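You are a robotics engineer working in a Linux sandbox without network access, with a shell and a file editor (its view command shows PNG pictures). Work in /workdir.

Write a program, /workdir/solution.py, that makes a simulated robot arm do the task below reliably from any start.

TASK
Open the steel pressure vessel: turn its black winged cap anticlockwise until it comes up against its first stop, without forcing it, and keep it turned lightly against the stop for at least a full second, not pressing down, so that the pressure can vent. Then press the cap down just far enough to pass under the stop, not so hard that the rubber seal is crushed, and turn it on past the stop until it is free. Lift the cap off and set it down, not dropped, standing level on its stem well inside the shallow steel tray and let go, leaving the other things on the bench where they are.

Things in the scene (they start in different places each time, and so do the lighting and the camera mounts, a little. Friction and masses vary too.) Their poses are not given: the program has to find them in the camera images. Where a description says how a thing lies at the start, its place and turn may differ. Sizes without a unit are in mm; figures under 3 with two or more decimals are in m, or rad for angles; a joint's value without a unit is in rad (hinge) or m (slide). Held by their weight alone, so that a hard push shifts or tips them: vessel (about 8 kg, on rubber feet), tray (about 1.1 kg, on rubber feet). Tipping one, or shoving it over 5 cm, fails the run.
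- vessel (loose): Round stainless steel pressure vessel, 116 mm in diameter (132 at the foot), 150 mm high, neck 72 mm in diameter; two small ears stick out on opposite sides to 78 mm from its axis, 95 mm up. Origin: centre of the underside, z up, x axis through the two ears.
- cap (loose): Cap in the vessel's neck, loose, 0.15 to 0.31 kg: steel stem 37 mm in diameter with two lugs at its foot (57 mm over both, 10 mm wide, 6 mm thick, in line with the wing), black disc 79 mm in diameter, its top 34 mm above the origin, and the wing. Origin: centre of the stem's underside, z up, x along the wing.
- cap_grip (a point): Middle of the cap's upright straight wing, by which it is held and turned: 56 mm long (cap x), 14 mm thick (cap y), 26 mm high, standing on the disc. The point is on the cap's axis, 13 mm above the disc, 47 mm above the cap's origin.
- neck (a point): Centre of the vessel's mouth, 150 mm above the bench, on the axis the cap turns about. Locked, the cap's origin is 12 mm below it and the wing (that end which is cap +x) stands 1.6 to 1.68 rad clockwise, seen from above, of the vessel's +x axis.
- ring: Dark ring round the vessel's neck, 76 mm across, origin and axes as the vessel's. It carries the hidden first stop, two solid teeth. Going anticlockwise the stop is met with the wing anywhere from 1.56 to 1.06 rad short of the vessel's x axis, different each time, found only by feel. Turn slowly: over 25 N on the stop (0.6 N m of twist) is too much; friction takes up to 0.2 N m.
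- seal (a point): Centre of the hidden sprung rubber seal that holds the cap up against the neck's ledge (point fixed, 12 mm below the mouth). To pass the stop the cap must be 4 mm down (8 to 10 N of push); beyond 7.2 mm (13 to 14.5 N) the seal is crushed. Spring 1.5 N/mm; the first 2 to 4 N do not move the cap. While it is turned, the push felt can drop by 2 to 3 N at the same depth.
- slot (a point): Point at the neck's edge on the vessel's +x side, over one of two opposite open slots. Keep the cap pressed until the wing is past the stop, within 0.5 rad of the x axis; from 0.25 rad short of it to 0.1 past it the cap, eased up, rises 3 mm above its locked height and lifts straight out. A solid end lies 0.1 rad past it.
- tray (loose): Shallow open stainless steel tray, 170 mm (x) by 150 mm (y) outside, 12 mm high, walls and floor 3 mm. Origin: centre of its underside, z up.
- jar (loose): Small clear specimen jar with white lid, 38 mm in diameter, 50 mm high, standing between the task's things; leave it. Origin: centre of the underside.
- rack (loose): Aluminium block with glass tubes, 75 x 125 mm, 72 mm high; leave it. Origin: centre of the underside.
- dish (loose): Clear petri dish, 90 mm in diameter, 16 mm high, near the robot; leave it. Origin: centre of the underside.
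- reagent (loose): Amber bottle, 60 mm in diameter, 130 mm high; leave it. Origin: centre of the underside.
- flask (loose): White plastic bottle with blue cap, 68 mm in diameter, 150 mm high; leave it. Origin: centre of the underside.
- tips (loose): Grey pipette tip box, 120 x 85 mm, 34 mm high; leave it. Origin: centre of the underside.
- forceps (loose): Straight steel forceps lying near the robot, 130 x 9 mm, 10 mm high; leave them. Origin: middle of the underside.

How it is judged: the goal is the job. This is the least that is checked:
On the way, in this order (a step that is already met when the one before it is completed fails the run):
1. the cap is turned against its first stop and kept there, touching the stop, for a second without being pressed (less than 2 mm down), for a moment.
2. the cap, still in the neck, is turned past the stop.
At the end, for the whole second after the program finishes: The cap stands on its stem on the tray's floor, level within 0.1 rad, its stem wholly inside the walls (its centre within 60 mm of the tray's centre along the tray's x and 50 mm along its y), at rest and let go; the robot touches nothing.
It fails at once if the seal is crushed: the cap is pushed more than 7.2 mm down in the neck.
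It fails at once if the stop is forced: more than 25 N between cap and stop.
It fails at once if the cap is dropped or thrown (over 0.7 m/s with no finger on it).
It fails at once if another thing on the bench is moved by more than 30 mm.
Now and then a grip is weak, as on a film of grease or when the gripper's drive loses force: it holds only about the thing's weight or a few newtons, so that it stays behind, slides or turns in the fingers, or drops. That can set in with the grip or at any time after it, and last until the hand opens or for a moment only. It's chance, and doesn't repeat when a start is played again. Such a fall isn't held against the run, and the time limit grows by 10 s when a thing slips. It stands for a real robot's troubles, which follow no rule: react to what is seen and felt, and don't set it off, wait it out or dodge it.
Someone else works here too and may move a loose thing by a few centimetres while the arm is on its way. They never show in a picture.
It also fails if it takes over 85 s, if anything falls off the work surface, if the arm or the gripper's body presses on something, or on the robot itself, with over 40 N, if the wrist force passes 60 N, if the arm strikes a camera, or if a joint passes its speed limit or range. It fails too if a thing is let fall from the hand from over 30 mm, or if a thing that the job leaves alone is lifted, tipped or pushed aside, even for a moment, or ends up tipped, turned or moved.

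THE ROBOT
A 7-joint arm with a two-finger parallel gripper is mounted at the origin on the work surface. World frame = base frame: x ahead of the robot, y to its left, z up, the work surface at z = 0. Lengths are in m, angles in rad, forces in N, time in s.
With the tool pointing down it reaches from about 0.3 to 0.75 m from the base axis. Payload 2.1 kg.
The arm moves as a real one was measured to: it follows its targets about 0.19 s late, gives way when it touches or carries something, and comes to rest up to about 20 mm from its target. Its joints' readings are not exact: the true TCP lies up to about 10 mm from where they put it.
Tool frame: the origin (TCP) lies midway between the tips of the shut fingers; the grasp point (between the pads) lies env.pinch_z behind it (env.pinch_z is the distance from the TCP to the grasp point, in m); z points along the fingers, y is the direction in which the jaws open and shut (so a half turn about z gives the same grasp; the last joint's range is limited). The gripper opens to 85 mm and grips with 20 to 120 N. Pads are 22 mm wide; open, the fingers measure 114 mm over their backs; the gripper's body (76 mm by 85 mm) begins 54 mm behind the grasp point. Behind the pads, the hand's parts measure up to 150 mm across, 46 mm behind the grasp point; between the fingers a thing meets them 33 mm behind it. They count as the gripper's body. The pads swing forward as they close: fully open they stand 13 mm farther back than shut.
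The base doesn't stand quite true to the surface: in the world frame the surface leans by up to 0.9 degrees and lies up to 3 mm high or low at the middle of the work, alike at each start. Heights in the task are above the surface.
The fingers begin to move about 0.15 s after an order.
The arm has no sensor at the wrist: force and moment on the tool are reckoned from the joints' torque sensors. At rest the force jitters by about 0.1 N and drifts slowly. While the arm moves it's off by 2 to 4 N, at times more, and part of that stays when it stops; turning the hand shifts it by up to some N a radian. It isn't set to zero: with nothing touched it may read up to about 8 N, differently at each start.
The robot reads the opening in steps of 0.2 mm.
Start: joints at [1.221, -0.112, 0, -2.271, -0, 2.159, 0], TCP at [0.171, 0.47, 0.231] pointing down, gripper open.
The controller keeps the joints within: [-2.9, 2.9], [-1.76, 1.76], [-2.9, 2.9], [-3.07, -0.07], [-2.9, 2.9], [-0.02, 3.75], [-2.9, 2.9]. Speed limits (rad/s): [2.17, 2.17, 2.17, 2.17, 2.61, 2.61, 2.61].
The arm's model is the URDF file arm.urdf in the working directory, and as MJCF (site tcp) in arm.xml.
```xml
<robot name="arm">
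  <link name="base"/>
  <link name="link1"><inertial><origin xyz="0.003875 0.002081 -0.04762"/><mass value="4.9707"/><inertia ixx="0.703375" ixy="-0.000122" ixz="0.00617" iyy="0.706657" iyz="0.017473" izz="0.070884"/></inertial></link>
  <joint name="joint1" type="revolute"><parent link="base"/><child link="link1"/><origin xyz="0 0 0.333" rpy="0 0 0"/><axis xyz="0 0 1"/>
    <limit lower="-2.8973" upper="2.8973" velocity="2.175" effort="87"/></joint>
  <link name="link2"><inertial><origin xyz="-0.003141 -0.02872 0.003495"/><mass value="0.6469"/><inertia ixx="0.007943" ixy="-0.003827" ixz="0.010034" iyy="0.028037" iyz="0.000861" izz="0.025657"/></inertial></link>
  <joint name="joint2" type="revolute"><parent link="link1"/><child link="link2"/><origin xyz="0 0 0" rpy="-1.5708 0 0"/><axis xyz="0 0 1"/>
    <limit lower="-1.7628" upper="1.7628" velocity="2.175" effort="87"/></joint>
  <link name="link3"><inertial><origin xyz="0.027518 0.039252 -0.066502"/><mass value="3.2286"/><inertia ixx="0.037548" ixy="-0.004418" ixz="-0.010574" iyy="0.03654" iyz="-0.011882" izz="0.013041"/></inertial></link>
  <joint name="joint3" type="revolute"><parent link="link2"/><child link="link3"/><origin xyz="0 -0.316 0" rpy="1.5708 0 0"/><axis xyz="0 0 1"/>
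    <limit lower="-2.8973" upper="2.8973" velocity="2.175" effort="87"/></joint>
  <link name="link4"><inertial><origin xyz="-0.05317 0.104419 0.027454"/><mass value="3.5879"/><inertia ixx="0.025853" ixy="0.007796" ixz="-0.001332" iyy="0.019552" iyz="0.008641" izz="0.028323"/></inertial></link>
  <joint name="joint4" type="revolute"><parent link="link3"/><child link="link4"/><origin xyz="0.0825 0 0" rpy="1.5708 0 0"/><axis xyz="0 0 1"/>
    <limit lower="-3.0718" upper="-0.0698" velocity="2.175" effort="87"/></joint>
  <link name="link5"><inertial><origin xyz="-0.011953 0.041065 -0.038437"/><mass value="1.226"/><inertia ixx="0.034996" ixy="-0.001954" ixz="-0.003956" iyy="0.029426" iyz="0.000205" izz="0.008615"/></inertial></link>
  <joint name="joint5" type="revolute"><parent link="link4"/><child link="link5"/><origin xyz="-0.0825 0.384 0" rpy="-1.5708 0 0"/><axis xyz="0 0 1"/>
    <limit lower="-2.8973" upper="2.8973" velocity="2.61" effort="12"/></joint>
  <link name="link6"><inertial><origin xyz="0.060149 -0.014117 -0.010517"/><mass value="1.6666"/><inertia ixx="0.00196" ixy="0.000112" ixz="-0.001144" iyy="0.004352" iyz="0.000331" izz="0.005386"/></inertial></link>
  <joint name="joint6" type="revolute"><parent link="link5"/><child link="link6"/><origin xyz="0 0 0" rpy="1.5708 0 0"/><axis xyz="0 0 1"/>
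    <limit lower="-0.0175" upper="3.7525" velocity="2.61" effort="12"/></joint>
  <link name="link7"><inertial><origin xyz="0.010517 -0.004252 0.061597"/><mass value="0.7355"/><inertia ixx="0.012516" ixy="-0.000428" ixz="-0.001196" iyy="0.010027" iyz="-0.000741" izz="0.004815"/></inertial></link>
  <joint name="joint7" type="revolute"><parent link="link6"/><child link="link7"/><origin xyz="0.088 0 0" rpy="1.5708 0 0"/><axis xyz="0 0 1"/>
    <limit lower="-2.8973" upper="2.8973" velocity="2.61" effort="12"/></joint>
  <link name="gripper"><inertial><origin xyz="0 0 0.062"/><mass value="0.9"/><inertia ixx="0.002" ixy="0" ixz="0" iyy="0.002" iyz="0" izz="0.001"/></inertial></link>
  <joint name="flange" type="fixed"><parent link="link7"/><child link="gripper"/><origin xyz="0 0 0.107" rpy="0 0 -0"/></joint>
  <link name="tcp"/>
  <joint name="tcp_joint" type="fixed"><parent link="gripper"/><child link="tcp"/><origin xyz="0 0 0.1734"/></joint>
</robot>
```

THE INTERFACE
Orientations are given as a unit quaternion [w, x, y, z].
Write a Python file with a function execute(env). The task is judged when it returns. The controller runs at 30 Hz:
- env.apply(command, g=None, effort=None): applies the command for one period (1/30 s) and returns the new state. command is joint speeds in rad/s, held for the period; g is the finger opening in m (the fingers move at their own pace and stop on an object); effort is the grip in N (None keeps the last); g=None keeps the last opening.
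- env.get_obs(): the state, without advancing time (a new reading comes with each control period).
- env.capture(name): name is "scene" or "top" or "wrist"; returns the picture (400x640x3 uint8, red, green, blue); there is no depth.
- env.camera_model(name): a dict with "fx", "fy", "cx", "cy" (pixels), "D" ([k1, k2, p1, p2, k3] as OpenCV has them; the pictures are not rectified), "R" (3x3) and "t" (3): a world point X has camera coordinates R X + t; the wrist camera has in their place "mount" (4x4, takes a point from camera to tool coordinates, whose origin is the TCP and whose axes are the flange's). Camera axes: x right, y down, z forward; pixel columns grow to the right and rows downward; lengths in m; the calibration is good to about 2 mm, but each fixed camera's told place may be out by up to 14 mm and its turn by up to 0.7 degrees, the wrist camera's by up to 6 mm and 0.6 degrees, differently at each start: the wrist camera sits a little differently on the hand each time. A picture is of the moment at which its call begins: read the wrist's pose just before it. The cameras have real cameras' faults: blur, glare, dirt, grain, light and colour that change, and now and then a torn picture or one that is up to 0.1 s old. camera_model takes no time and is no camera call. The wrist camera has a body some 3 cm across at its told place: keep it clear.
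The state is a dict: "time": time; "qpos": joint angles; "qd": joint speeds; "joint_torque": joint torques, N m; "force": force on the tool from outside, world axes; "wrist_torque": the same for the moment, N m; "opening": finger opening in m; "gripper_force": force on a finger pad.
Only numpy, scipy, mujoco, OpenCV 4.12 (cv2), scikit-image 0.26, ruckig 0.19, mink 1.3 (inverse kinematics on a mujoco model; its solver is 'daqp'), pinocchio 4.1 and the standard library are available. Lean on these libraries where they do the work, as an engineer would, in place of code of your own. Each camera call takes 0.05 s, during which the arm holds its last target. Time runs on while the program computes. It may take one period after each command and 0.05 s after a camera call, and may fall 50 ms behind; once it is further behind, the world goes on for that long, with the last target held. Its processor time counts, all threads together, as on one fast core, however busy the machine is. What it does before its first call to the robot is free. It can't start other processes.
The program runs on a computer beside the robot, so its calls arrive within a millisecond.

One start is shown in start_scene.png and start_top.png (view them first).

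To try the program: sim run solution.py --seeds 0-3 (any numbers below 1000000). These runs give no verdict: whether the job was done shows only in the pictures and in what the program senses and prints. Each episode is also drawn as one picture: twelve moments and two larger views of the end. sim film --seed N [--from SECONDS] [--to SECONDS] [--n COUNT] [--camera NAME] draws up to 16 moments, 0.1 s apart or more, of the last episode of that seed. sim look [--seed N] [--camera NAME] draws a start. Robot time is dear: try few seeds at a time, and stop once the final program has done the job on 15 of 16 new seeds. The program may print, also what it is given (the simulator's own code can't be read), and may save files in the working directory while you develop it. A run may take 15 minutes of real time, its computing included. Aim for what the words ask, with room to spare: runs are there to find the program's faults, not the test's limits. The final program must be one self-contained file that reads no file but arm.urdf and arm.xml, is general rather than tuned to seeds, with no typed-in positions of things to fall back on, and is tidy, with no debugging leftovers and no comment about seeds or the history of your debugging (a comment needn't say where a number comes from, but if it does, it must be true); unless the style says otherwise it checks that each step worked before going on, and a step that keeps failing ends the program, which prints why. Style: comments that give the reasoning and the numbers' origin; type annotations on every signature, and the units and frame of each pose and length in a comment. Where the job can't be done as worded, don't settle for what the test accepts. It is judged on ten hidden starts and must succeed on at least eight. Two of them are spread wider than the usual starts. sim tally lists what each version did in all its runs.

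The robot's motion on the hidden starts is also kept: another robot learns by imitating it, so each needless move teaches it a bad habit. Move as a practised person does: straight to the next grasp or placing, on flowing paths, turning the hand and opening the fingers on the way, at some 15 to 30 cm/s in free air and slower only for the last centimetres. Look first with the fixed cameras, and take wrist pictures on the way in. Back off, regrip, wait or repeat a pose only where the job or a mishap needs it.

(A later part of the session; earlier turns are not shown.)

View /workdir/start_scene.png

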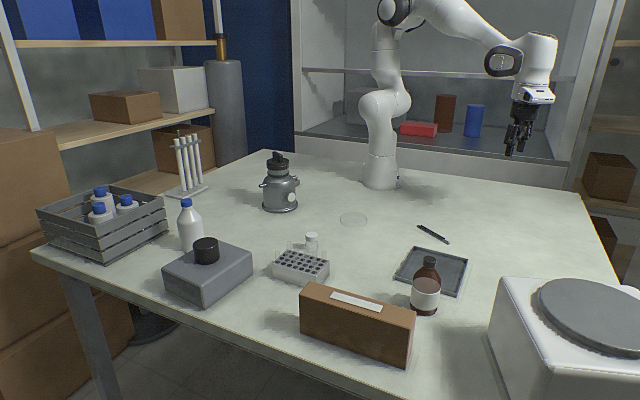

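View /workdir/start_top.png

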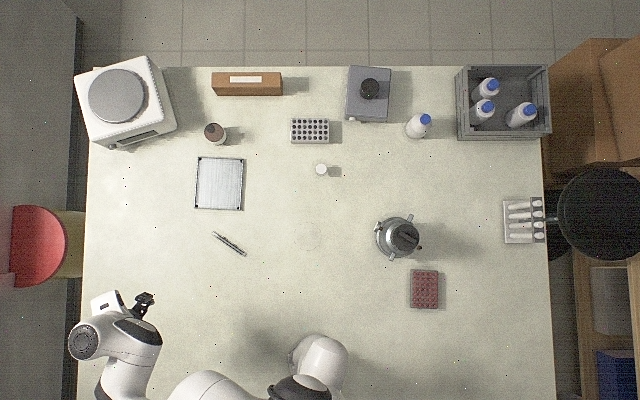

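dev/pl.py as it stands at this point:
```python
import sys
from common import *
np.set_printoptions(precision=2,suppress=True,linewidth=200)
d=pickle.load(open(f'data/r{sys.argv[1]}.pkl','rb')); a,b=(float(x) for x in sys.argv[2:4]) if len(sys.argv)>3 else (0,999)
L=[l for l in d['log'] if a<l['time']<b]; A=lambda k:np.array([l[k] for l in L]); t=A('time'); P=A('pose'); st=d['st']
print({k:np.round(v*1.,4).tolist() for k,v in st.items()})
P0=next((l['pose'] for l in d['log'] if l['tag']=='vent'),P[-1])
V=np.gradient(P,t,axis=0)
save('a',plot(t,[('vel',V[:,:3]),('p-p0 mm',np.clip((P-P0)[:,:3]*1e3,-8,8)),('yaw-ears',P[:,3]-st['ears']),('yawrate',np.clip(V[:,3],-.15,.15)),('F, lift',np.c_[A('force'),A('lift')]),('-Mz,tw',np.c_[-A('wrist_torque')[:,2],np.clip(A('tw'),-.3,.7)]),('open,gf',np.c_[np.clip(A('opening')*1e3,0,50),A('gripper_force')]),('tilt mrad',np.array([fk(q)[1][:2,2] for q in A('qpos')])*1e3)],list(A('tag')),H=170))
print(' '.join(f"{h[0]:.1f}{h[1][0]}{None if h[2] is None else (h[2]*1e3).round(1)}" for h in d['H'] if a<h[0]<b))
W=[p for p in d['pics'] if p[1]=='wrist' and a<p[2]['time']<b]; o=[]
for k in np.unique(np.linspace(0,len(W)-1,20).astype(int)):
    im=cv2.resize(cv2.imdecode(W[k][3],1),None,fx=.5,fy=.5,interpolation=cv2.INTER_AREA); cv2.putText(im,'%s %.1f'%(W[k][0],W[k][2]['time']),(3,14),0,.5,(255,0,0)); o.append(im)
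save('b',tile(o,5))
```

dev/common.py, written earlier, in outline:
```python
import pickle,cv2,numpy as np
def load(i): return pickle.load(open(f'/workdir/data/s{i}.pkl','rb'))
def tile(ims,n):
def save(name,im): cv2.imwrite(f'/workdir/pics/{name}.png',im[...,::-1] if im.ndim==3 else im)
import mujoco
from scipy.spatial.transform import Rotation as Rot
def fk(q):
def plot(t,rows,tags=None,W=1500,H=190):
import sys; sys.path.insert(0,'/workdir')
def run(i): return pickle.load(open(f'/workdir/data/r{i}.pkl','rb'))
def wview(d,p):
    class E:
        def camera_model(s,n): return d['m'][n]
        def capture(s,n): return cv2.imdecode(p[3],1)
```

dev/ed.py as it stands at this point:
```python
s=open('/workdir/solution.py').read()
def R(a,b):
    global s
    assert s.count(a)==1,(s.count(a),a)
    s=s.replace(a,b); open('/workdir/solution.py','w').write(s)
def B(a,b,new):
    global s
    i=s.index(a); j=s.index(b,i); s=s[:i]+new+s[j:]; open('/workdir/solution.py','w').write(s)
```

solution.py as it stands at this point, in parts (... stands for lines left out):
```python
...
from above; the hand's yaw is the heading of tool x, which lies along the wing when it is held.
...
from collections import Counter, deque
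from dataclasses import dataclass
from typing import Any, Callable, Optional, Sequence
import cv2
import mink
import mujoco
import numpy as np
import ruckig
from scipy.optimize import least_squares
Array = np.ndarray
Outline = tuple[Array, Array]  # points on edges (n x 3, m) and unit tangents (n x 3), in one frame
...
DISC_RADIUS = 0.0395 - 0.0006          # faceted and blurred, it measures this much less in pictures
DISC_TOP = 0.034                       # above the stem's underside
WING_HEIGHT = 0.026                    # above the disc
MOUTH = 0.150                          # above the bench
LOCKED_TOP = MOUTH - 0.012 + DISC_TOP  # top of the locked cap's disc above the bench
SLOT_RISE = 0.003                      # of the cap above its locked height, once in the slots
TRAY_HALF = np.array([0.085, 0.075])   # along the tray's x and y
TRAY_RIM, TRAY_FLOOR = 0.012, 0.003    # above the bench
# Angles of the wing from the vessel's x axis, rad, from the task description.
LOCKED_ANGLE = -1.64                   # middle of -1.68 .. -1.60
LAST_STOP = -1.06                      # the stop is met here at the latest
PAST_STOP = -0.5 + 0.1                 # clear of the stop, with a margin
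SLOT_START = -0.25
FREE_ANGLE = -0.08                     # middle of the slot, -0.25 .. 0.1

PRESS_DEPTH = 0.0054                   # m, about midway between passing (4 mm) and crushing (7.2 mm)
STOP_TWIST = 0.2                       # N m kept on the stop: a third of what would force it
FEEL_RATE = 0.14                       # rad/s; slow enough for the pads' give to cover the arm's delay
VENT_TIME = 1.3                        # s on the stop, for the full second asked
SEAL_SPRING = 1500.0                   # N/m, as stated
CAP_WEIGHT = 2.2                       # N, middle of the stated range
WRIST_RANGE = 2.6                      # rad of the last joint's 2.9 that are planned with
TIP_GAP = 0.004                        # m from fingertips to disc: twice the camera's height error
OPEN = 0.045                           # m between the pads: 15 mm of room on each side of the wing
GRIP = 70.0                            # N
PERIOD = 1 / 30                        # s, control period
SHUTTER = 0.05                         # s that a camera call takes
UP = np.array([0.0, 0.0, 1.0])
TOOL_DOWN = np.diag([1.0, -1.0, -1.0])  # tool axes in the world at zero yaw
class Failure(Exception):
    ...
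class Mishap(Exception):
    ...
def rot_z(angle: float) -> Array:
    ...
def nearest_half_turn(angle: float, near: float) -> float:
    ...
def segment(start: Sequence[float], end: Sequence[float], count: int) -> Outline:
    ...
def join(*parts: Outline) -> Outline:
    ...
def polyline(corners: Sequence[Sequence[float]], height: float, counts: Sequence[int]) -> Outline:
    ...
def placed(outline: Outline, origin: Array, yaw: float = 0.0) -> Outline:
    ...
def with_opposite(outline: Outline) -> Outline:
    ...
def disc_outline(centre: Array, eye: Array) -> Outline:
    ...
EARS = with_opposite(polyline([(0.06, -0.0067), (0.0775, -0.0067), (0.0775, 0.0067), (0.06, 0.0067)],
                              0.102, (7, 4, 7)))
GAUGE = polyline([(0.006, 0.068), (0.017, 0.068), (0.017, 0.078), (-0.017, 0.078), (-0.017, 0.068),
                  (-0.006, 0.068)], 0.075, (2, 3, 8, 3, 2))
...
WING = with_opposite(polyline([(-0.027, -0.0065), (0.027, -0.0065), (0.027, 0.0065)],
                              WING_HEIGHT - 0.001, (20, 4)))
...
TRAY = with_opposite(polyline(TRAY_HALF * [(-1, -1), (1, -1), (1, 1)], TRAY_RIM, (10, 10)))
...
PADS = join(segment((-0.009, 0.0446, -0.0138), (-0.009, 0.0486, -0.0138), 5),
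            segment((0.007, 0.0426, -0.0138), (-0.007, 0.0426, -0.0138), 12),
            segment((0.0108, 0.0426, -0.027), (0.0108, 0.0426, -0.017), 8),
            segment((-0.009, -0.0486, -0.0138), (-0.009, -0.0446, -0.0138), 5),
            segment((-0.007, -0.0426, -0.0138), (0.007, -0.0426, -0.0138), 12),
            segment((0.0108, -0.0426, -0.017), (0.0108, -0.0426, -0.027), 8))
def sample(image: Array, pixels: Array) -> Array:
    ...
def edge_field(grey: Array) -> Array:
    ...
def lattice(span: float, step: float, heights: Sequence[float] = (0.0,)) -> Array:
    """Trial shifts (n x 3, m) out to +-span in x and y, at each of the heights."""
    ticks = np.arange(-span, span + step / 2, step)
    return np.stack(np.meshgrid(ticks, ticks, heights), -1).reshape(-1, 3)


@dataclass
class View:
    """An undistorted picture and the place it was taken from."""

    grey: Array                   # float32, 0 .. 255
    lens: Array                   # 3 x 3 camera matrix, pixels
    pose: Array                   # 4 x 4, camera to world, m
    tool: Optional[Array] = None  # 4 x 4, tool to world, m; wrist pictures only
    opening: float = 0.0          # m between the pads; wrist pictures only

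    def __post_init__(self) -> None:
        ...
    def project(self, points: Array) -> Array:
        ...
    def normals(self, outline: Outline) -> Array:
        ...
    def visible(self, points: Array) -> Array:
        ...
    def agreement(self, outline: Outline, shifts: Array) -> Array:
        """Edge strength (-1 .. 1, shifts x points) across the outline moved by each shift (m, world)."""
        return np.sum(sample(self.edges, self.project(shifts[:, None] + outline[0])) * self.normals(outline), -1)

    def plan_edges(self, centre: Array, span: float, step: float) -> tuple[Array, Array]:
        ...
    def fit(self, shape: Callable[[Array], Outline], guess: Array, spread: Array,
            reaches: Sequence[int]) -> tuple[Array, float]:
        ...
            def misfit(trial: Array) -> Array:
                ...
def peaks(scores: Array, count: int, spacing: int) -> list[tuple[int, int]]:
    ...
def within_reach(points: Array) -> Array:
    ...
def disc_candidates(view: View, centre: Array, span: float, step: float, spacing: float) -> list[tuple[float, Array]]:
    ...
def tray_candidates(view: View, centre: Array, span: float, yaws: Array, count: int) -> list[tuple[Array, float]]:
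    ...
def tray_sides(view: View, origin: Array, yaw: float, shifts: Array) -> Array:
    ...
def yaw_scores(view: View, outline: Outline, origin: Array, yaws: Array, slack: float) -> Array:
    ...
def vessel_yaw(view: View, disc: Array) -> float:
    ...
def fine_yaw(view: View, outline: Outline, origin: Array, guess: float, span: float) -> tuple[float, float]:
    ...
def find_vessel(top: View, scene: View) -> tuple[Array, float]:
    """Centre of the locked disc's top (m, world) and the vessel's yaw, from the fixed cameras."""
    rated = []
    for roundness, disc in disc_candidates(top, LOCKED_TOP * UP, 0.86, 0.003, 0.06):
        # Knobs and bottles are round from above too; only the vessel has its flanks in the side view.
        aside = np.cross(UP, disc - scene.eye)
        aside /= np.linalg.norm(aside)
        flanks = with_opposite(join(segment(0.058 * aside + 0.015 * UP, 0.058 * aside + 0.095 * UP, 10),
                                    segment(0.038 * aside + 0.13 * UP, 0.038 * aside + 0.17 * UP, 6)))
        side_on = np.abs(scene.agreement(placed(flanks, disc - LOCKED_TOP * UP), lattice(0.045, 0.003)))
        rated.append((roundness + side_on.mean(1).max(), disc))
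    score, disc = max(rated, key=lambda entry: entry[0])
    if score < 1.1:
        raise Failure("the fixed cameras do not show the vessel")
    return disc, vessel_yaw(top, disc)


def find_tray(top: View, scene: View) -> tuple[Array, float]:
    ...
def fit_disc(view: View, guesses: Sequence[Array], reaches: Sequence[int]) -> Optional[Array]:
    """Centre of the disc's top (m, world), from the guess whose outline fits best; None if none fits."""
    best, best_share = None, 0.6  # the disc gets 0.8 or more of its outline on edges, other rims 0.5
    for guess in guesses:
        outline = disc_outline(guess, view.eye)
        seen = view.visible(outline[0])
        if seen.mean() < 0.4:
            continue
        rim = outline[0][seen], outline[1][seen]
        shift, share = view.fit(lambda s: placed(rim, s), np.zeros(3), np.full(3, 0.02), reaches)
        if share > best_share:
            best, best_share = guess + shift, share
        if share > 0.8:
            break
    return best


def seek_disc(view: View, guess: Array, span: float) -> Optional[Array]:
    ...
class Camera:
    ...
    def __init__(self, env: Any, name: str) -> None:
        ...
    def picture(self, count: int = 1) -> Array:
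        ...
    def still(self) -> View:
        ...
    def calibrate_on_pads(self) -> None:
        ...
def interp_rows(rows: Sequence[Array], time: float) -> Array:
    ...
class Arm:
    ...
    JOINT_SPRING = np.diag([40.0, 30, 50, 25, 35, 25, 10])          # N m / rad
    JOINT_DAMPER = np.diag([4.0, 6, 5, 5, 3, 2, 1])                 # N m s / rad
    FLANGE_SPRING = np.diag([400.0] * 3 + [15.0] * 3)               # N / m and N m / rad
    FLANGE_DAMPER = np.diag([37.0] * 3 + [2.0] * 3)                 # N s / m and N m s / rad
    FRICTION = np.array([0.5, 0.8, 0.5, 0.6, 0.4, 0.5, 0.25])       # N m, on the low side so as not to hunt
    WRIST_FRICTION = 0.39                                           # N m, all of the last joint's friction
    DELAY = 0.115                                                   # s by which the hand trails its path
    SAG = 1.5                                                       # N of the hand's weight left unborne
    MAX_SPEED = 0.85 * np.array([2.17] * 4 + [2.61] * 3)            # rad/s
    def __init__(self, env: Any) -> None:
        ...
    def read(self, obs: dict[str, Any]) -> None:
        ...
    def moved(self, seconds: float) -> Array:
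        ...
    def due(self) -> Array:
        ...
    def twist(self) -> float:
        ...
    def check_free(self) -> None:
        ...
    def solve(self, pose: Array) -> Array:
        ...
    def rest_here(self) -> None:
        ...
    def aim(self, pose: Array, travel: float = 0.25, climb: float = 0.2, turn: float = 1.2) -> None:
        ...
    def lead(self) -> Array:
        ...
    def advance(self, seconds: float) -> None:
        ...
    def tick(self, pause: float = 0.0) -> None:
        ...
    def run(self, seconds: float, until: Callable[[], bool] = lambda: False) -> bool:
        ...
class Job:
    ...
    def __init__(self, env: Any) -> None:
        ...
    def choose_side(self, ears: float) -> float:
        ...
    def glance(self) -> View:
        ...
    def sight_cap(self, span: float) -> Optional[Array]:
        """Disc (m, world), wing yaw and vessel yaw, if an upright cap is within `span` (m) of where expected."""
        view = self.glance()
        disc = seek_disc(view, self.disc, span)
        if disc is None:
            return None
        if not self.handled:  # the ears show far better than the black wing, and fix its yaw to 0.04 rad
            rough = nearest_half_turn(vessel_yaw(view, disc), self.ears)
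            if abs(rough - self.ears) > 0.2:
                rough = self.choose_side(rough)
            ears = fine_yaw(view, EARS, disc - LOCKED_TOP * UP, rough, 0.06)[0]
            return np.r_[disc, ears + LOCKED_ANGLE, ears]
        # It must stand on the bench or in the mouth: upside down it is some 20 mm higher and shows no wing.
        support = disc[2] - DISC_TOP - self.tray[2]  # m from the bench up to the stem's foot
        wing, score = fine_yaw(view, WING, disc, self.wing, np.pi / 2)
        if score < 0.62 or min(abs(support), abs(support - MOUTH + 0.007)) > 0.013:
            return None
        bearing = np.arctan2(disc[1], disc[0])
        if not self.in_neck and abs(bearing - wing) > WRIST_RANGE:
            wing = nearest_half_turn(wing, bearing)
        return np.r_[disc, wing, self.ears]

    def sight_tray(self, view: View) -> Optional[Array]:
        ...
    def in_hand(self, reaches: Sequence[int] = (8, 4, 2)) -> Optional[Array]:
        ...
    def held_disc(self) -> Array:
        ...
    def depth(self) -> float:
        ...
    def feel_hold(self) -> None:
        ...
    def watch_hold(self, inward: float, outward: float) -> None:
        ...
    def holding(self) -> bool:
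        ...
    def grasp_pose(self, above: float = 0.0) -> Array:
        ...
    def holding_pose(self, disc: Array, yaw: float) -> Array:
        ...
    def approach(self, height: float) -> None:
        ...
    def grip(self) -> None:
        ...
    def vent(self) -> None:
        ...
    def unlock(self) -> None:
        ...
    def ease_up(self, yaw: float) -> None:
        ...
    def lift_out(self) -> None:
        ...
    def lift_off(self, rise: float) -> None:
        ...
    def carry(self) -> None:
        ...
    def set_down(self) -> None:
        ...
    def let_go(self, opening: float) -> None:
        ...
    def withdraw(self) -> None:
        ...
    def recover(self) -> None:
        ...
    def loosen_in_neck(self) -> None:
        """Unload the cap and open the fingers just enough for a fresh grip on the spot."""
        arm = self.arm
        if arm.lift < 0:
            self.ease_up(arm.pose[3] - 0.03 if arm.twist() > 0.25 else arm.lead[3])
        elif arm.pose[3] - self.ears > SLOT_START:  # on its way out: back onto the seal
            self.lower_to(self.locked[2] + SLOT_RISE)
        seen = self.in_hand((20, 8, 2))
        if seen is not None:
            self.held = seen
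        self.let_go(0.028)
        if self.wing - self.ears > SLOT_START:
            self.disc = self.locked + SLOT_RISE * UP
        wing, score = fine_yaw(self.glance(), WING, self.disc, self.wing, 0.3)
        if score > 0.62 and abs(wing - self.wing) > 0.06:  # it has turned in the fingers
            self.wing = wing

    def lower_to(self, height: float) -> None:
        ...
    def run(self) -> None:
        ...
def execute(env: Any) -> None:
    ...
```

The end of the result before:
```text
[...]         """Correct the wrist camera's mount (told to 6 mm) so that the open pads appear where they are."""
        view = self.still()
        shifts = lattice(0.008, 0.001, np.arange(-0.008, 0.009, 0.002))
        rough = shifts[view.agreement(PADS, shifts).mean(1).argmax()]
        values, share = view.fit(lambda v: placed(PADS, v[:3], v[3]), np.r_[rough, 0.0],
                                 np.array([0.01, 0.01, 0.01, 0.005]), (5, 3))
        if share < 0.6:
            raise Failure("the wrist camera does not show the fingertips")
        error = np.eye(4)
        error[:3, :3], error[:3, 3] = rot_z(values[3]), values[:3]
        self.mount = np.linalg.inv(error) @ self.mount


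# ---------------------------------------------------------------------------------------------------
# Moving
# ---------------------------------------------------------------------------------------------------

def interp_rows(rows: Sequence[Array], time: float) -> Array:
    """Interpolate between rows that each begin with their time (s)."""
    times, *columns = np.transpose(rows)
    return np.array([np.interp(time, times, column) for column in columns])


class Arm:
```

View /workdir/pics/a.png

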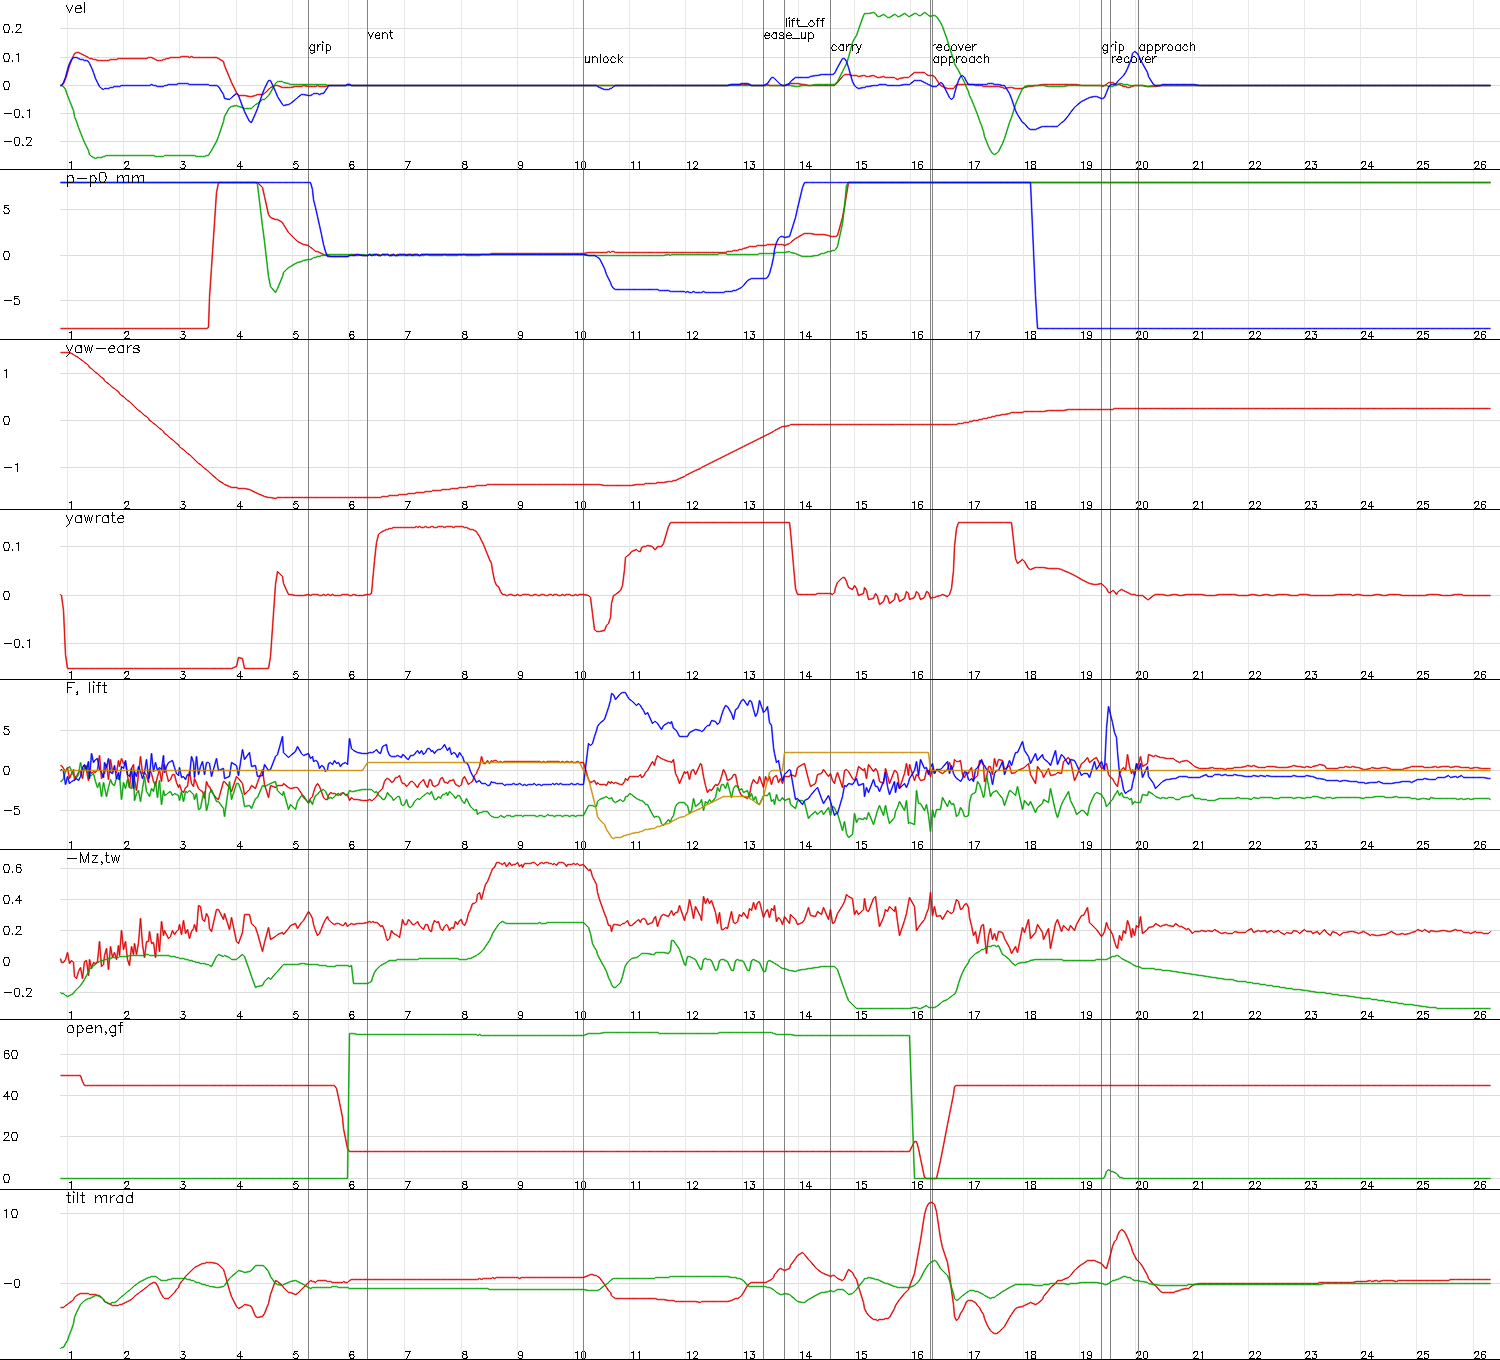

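```bash
cd /workdir; python3 dev/pl.py 7 15.7 21 >/dev/null; python3 - <<'E'
import sys; sys.path.insert(0,'dev')
from common import *
import solution as S
d=run(7)
for p in [p for p in d['pics'] if 17<p[2]['time']<21][::2]:
    v=wview(d,p); c=S.seek_disc(v,d['st']['disc'],.12)
    print(round(p[2]['time'],1),None if c is None else (c.round(4),S.fine_yaw(v,S.WING,c,0,1.57)))
print(d['st']['tray'])
E
```

View /workdir/pics/b.png

```text
17.6 (array([0.4714, 0.0786, 0.0416]), (-0.18399999999999883, 0.6519794173874716))
17.8 (array([0.4703, 0.0779, 0.0351]), (-0.2619999999999989, 0.5680958834780421))
18.0 (array([0.4693, 0.0797, 0.039 ]), (-1.0059999999999996, 0.5526888215933011))
18.2 None
18.5 None
18.7 None
18.9 None
19.2 None
20.1 None
20.4 None
20.6 None
20.8 None
[0.50088742 0.27223269 0.00331823]
```

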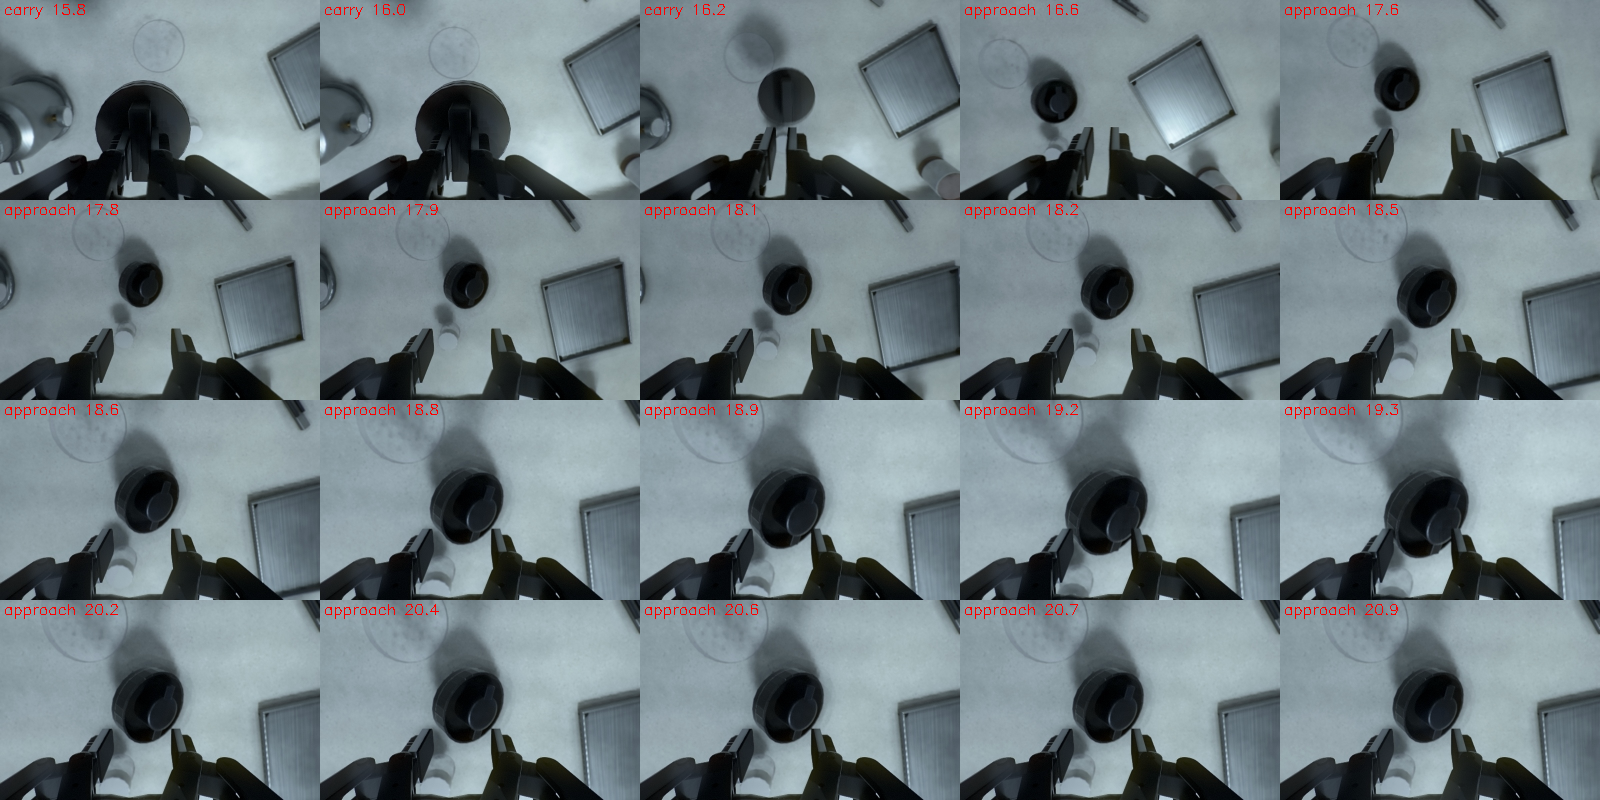

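```bash
cd /workdir; python3 - <<'E'
import sys; sys.path.insert(0,'dev')
from ed import R,B
R("PRESS_DEPTH = 0.0054                   # m, about midway between passing (4 mm) and crushing (7.2 mm)","PRESS_DEPTH = 0.0052                   # m: 1.2 mm more than passes the stop, 2 mm short of crushing")
R("if score < 0.62 or min","if score < 0.68 or min")
R("if score > 0.62 and","if score > 0.68 and")
R("# the disc gets 0.8 or more of its outline on edges, other rims 0.5","# the disc typically has 0.85 of its outline on edges, other rims 0.5")
R("        # Knobs and bottles are round from above too; only the vessel has its flanks in the side view.\n","        # Knobs and bottles are round from above too; only the vessel has the flanks of its body and\n        # neck ring (m from its foot, world axes) in the side view, give or take the cameras' errors.\n")
R('''        """Edge strength (-1 .. 1, shifts''','''        """Edge strength (-1 .. 1, shifts''')
R("    \"\"\"An undistorted picture and the place it was taken from.\"\"\"","    \"\"\"An undistorted picture and the place it was taken from.\n\n    While the wrist camera is being calibrated, the tool frame stands in for the world.\n    \"\"\"")
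E
cat > dev/fin.sh <<'E'
sim run solution.py --seeds $1 | tee -a dev/final.txt | sed 's/ (forces smoothed.*limit)//' | tee /tmp/o.txt | grep -v -e drawn -e printed:
python3 - <<'P'
import re,cv2,numpy as np
o=[cv2.resize(cv2.imread(f)[675:],None,fx=.7,fy=.7,interpolation=cv2.INTER_AREA) for f in re.findall(r'picture: (\S+)',open('/tmp/o.txt').read())]
cv2.imwrite('pics/c.png',np.vstack([np.hstack(o[i:i+2]) for i in range(0,len(o),2)]))
P
E
bash dev/fin.sh 2001-2004
```

View /workdir/pics/c.png

```text
seed 2001: ran (23.39 s, 0.47 s of it while the program computed)
  peaks: {'wrist_N': 11.66, 'joint_speed': 0.35}
    Vented on the stop, 1.02 rad short of the slots, with 0.28 N m.
    Past the stop, pressed 5.5 mm at most.
    The cap stands in the tray, 8 mm from its centre.
seed 2002: ran (23.87 s, 0.47 s of it while the program computed)
  peaks: {'wrist_N': 10.62, 'joint_speed': 0.36}
    Vented on the stop, 1.04 rad short of the slots, with 0.27 N m.
    Past the stop, pressed 5.3 mm at most.
    The cap stands in the tray, 9 mm from its centre.
seed 2003: ran (20.66 s, 0.47 s of it while the program computed)
  peaks: {'wrist_N': 11.6, 'joint_speed': 0.35}
    Vented on the stop, 1.50 rad short of the slots, with 0.26 N m.
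    Past the stop, pressed 5.5 mm at most.
    The cap stands in the tray, 9 mm from its centre.
seed 2004: ran (23.38 s, 0.5 s of it while the program computed)
  peaks: {'wrist_N': 10.69, 'joint_speed': 0.39}; upsets: ['tray was moved 35 mm at 18.3 s']
    Vented on the stop, 1.20 rad short of the slots, with 0.28 N m.
    Past the stop, pressed 5.5 mm at most.
    The cap stands in the tray, 10 mm from its centre.
4 run
```

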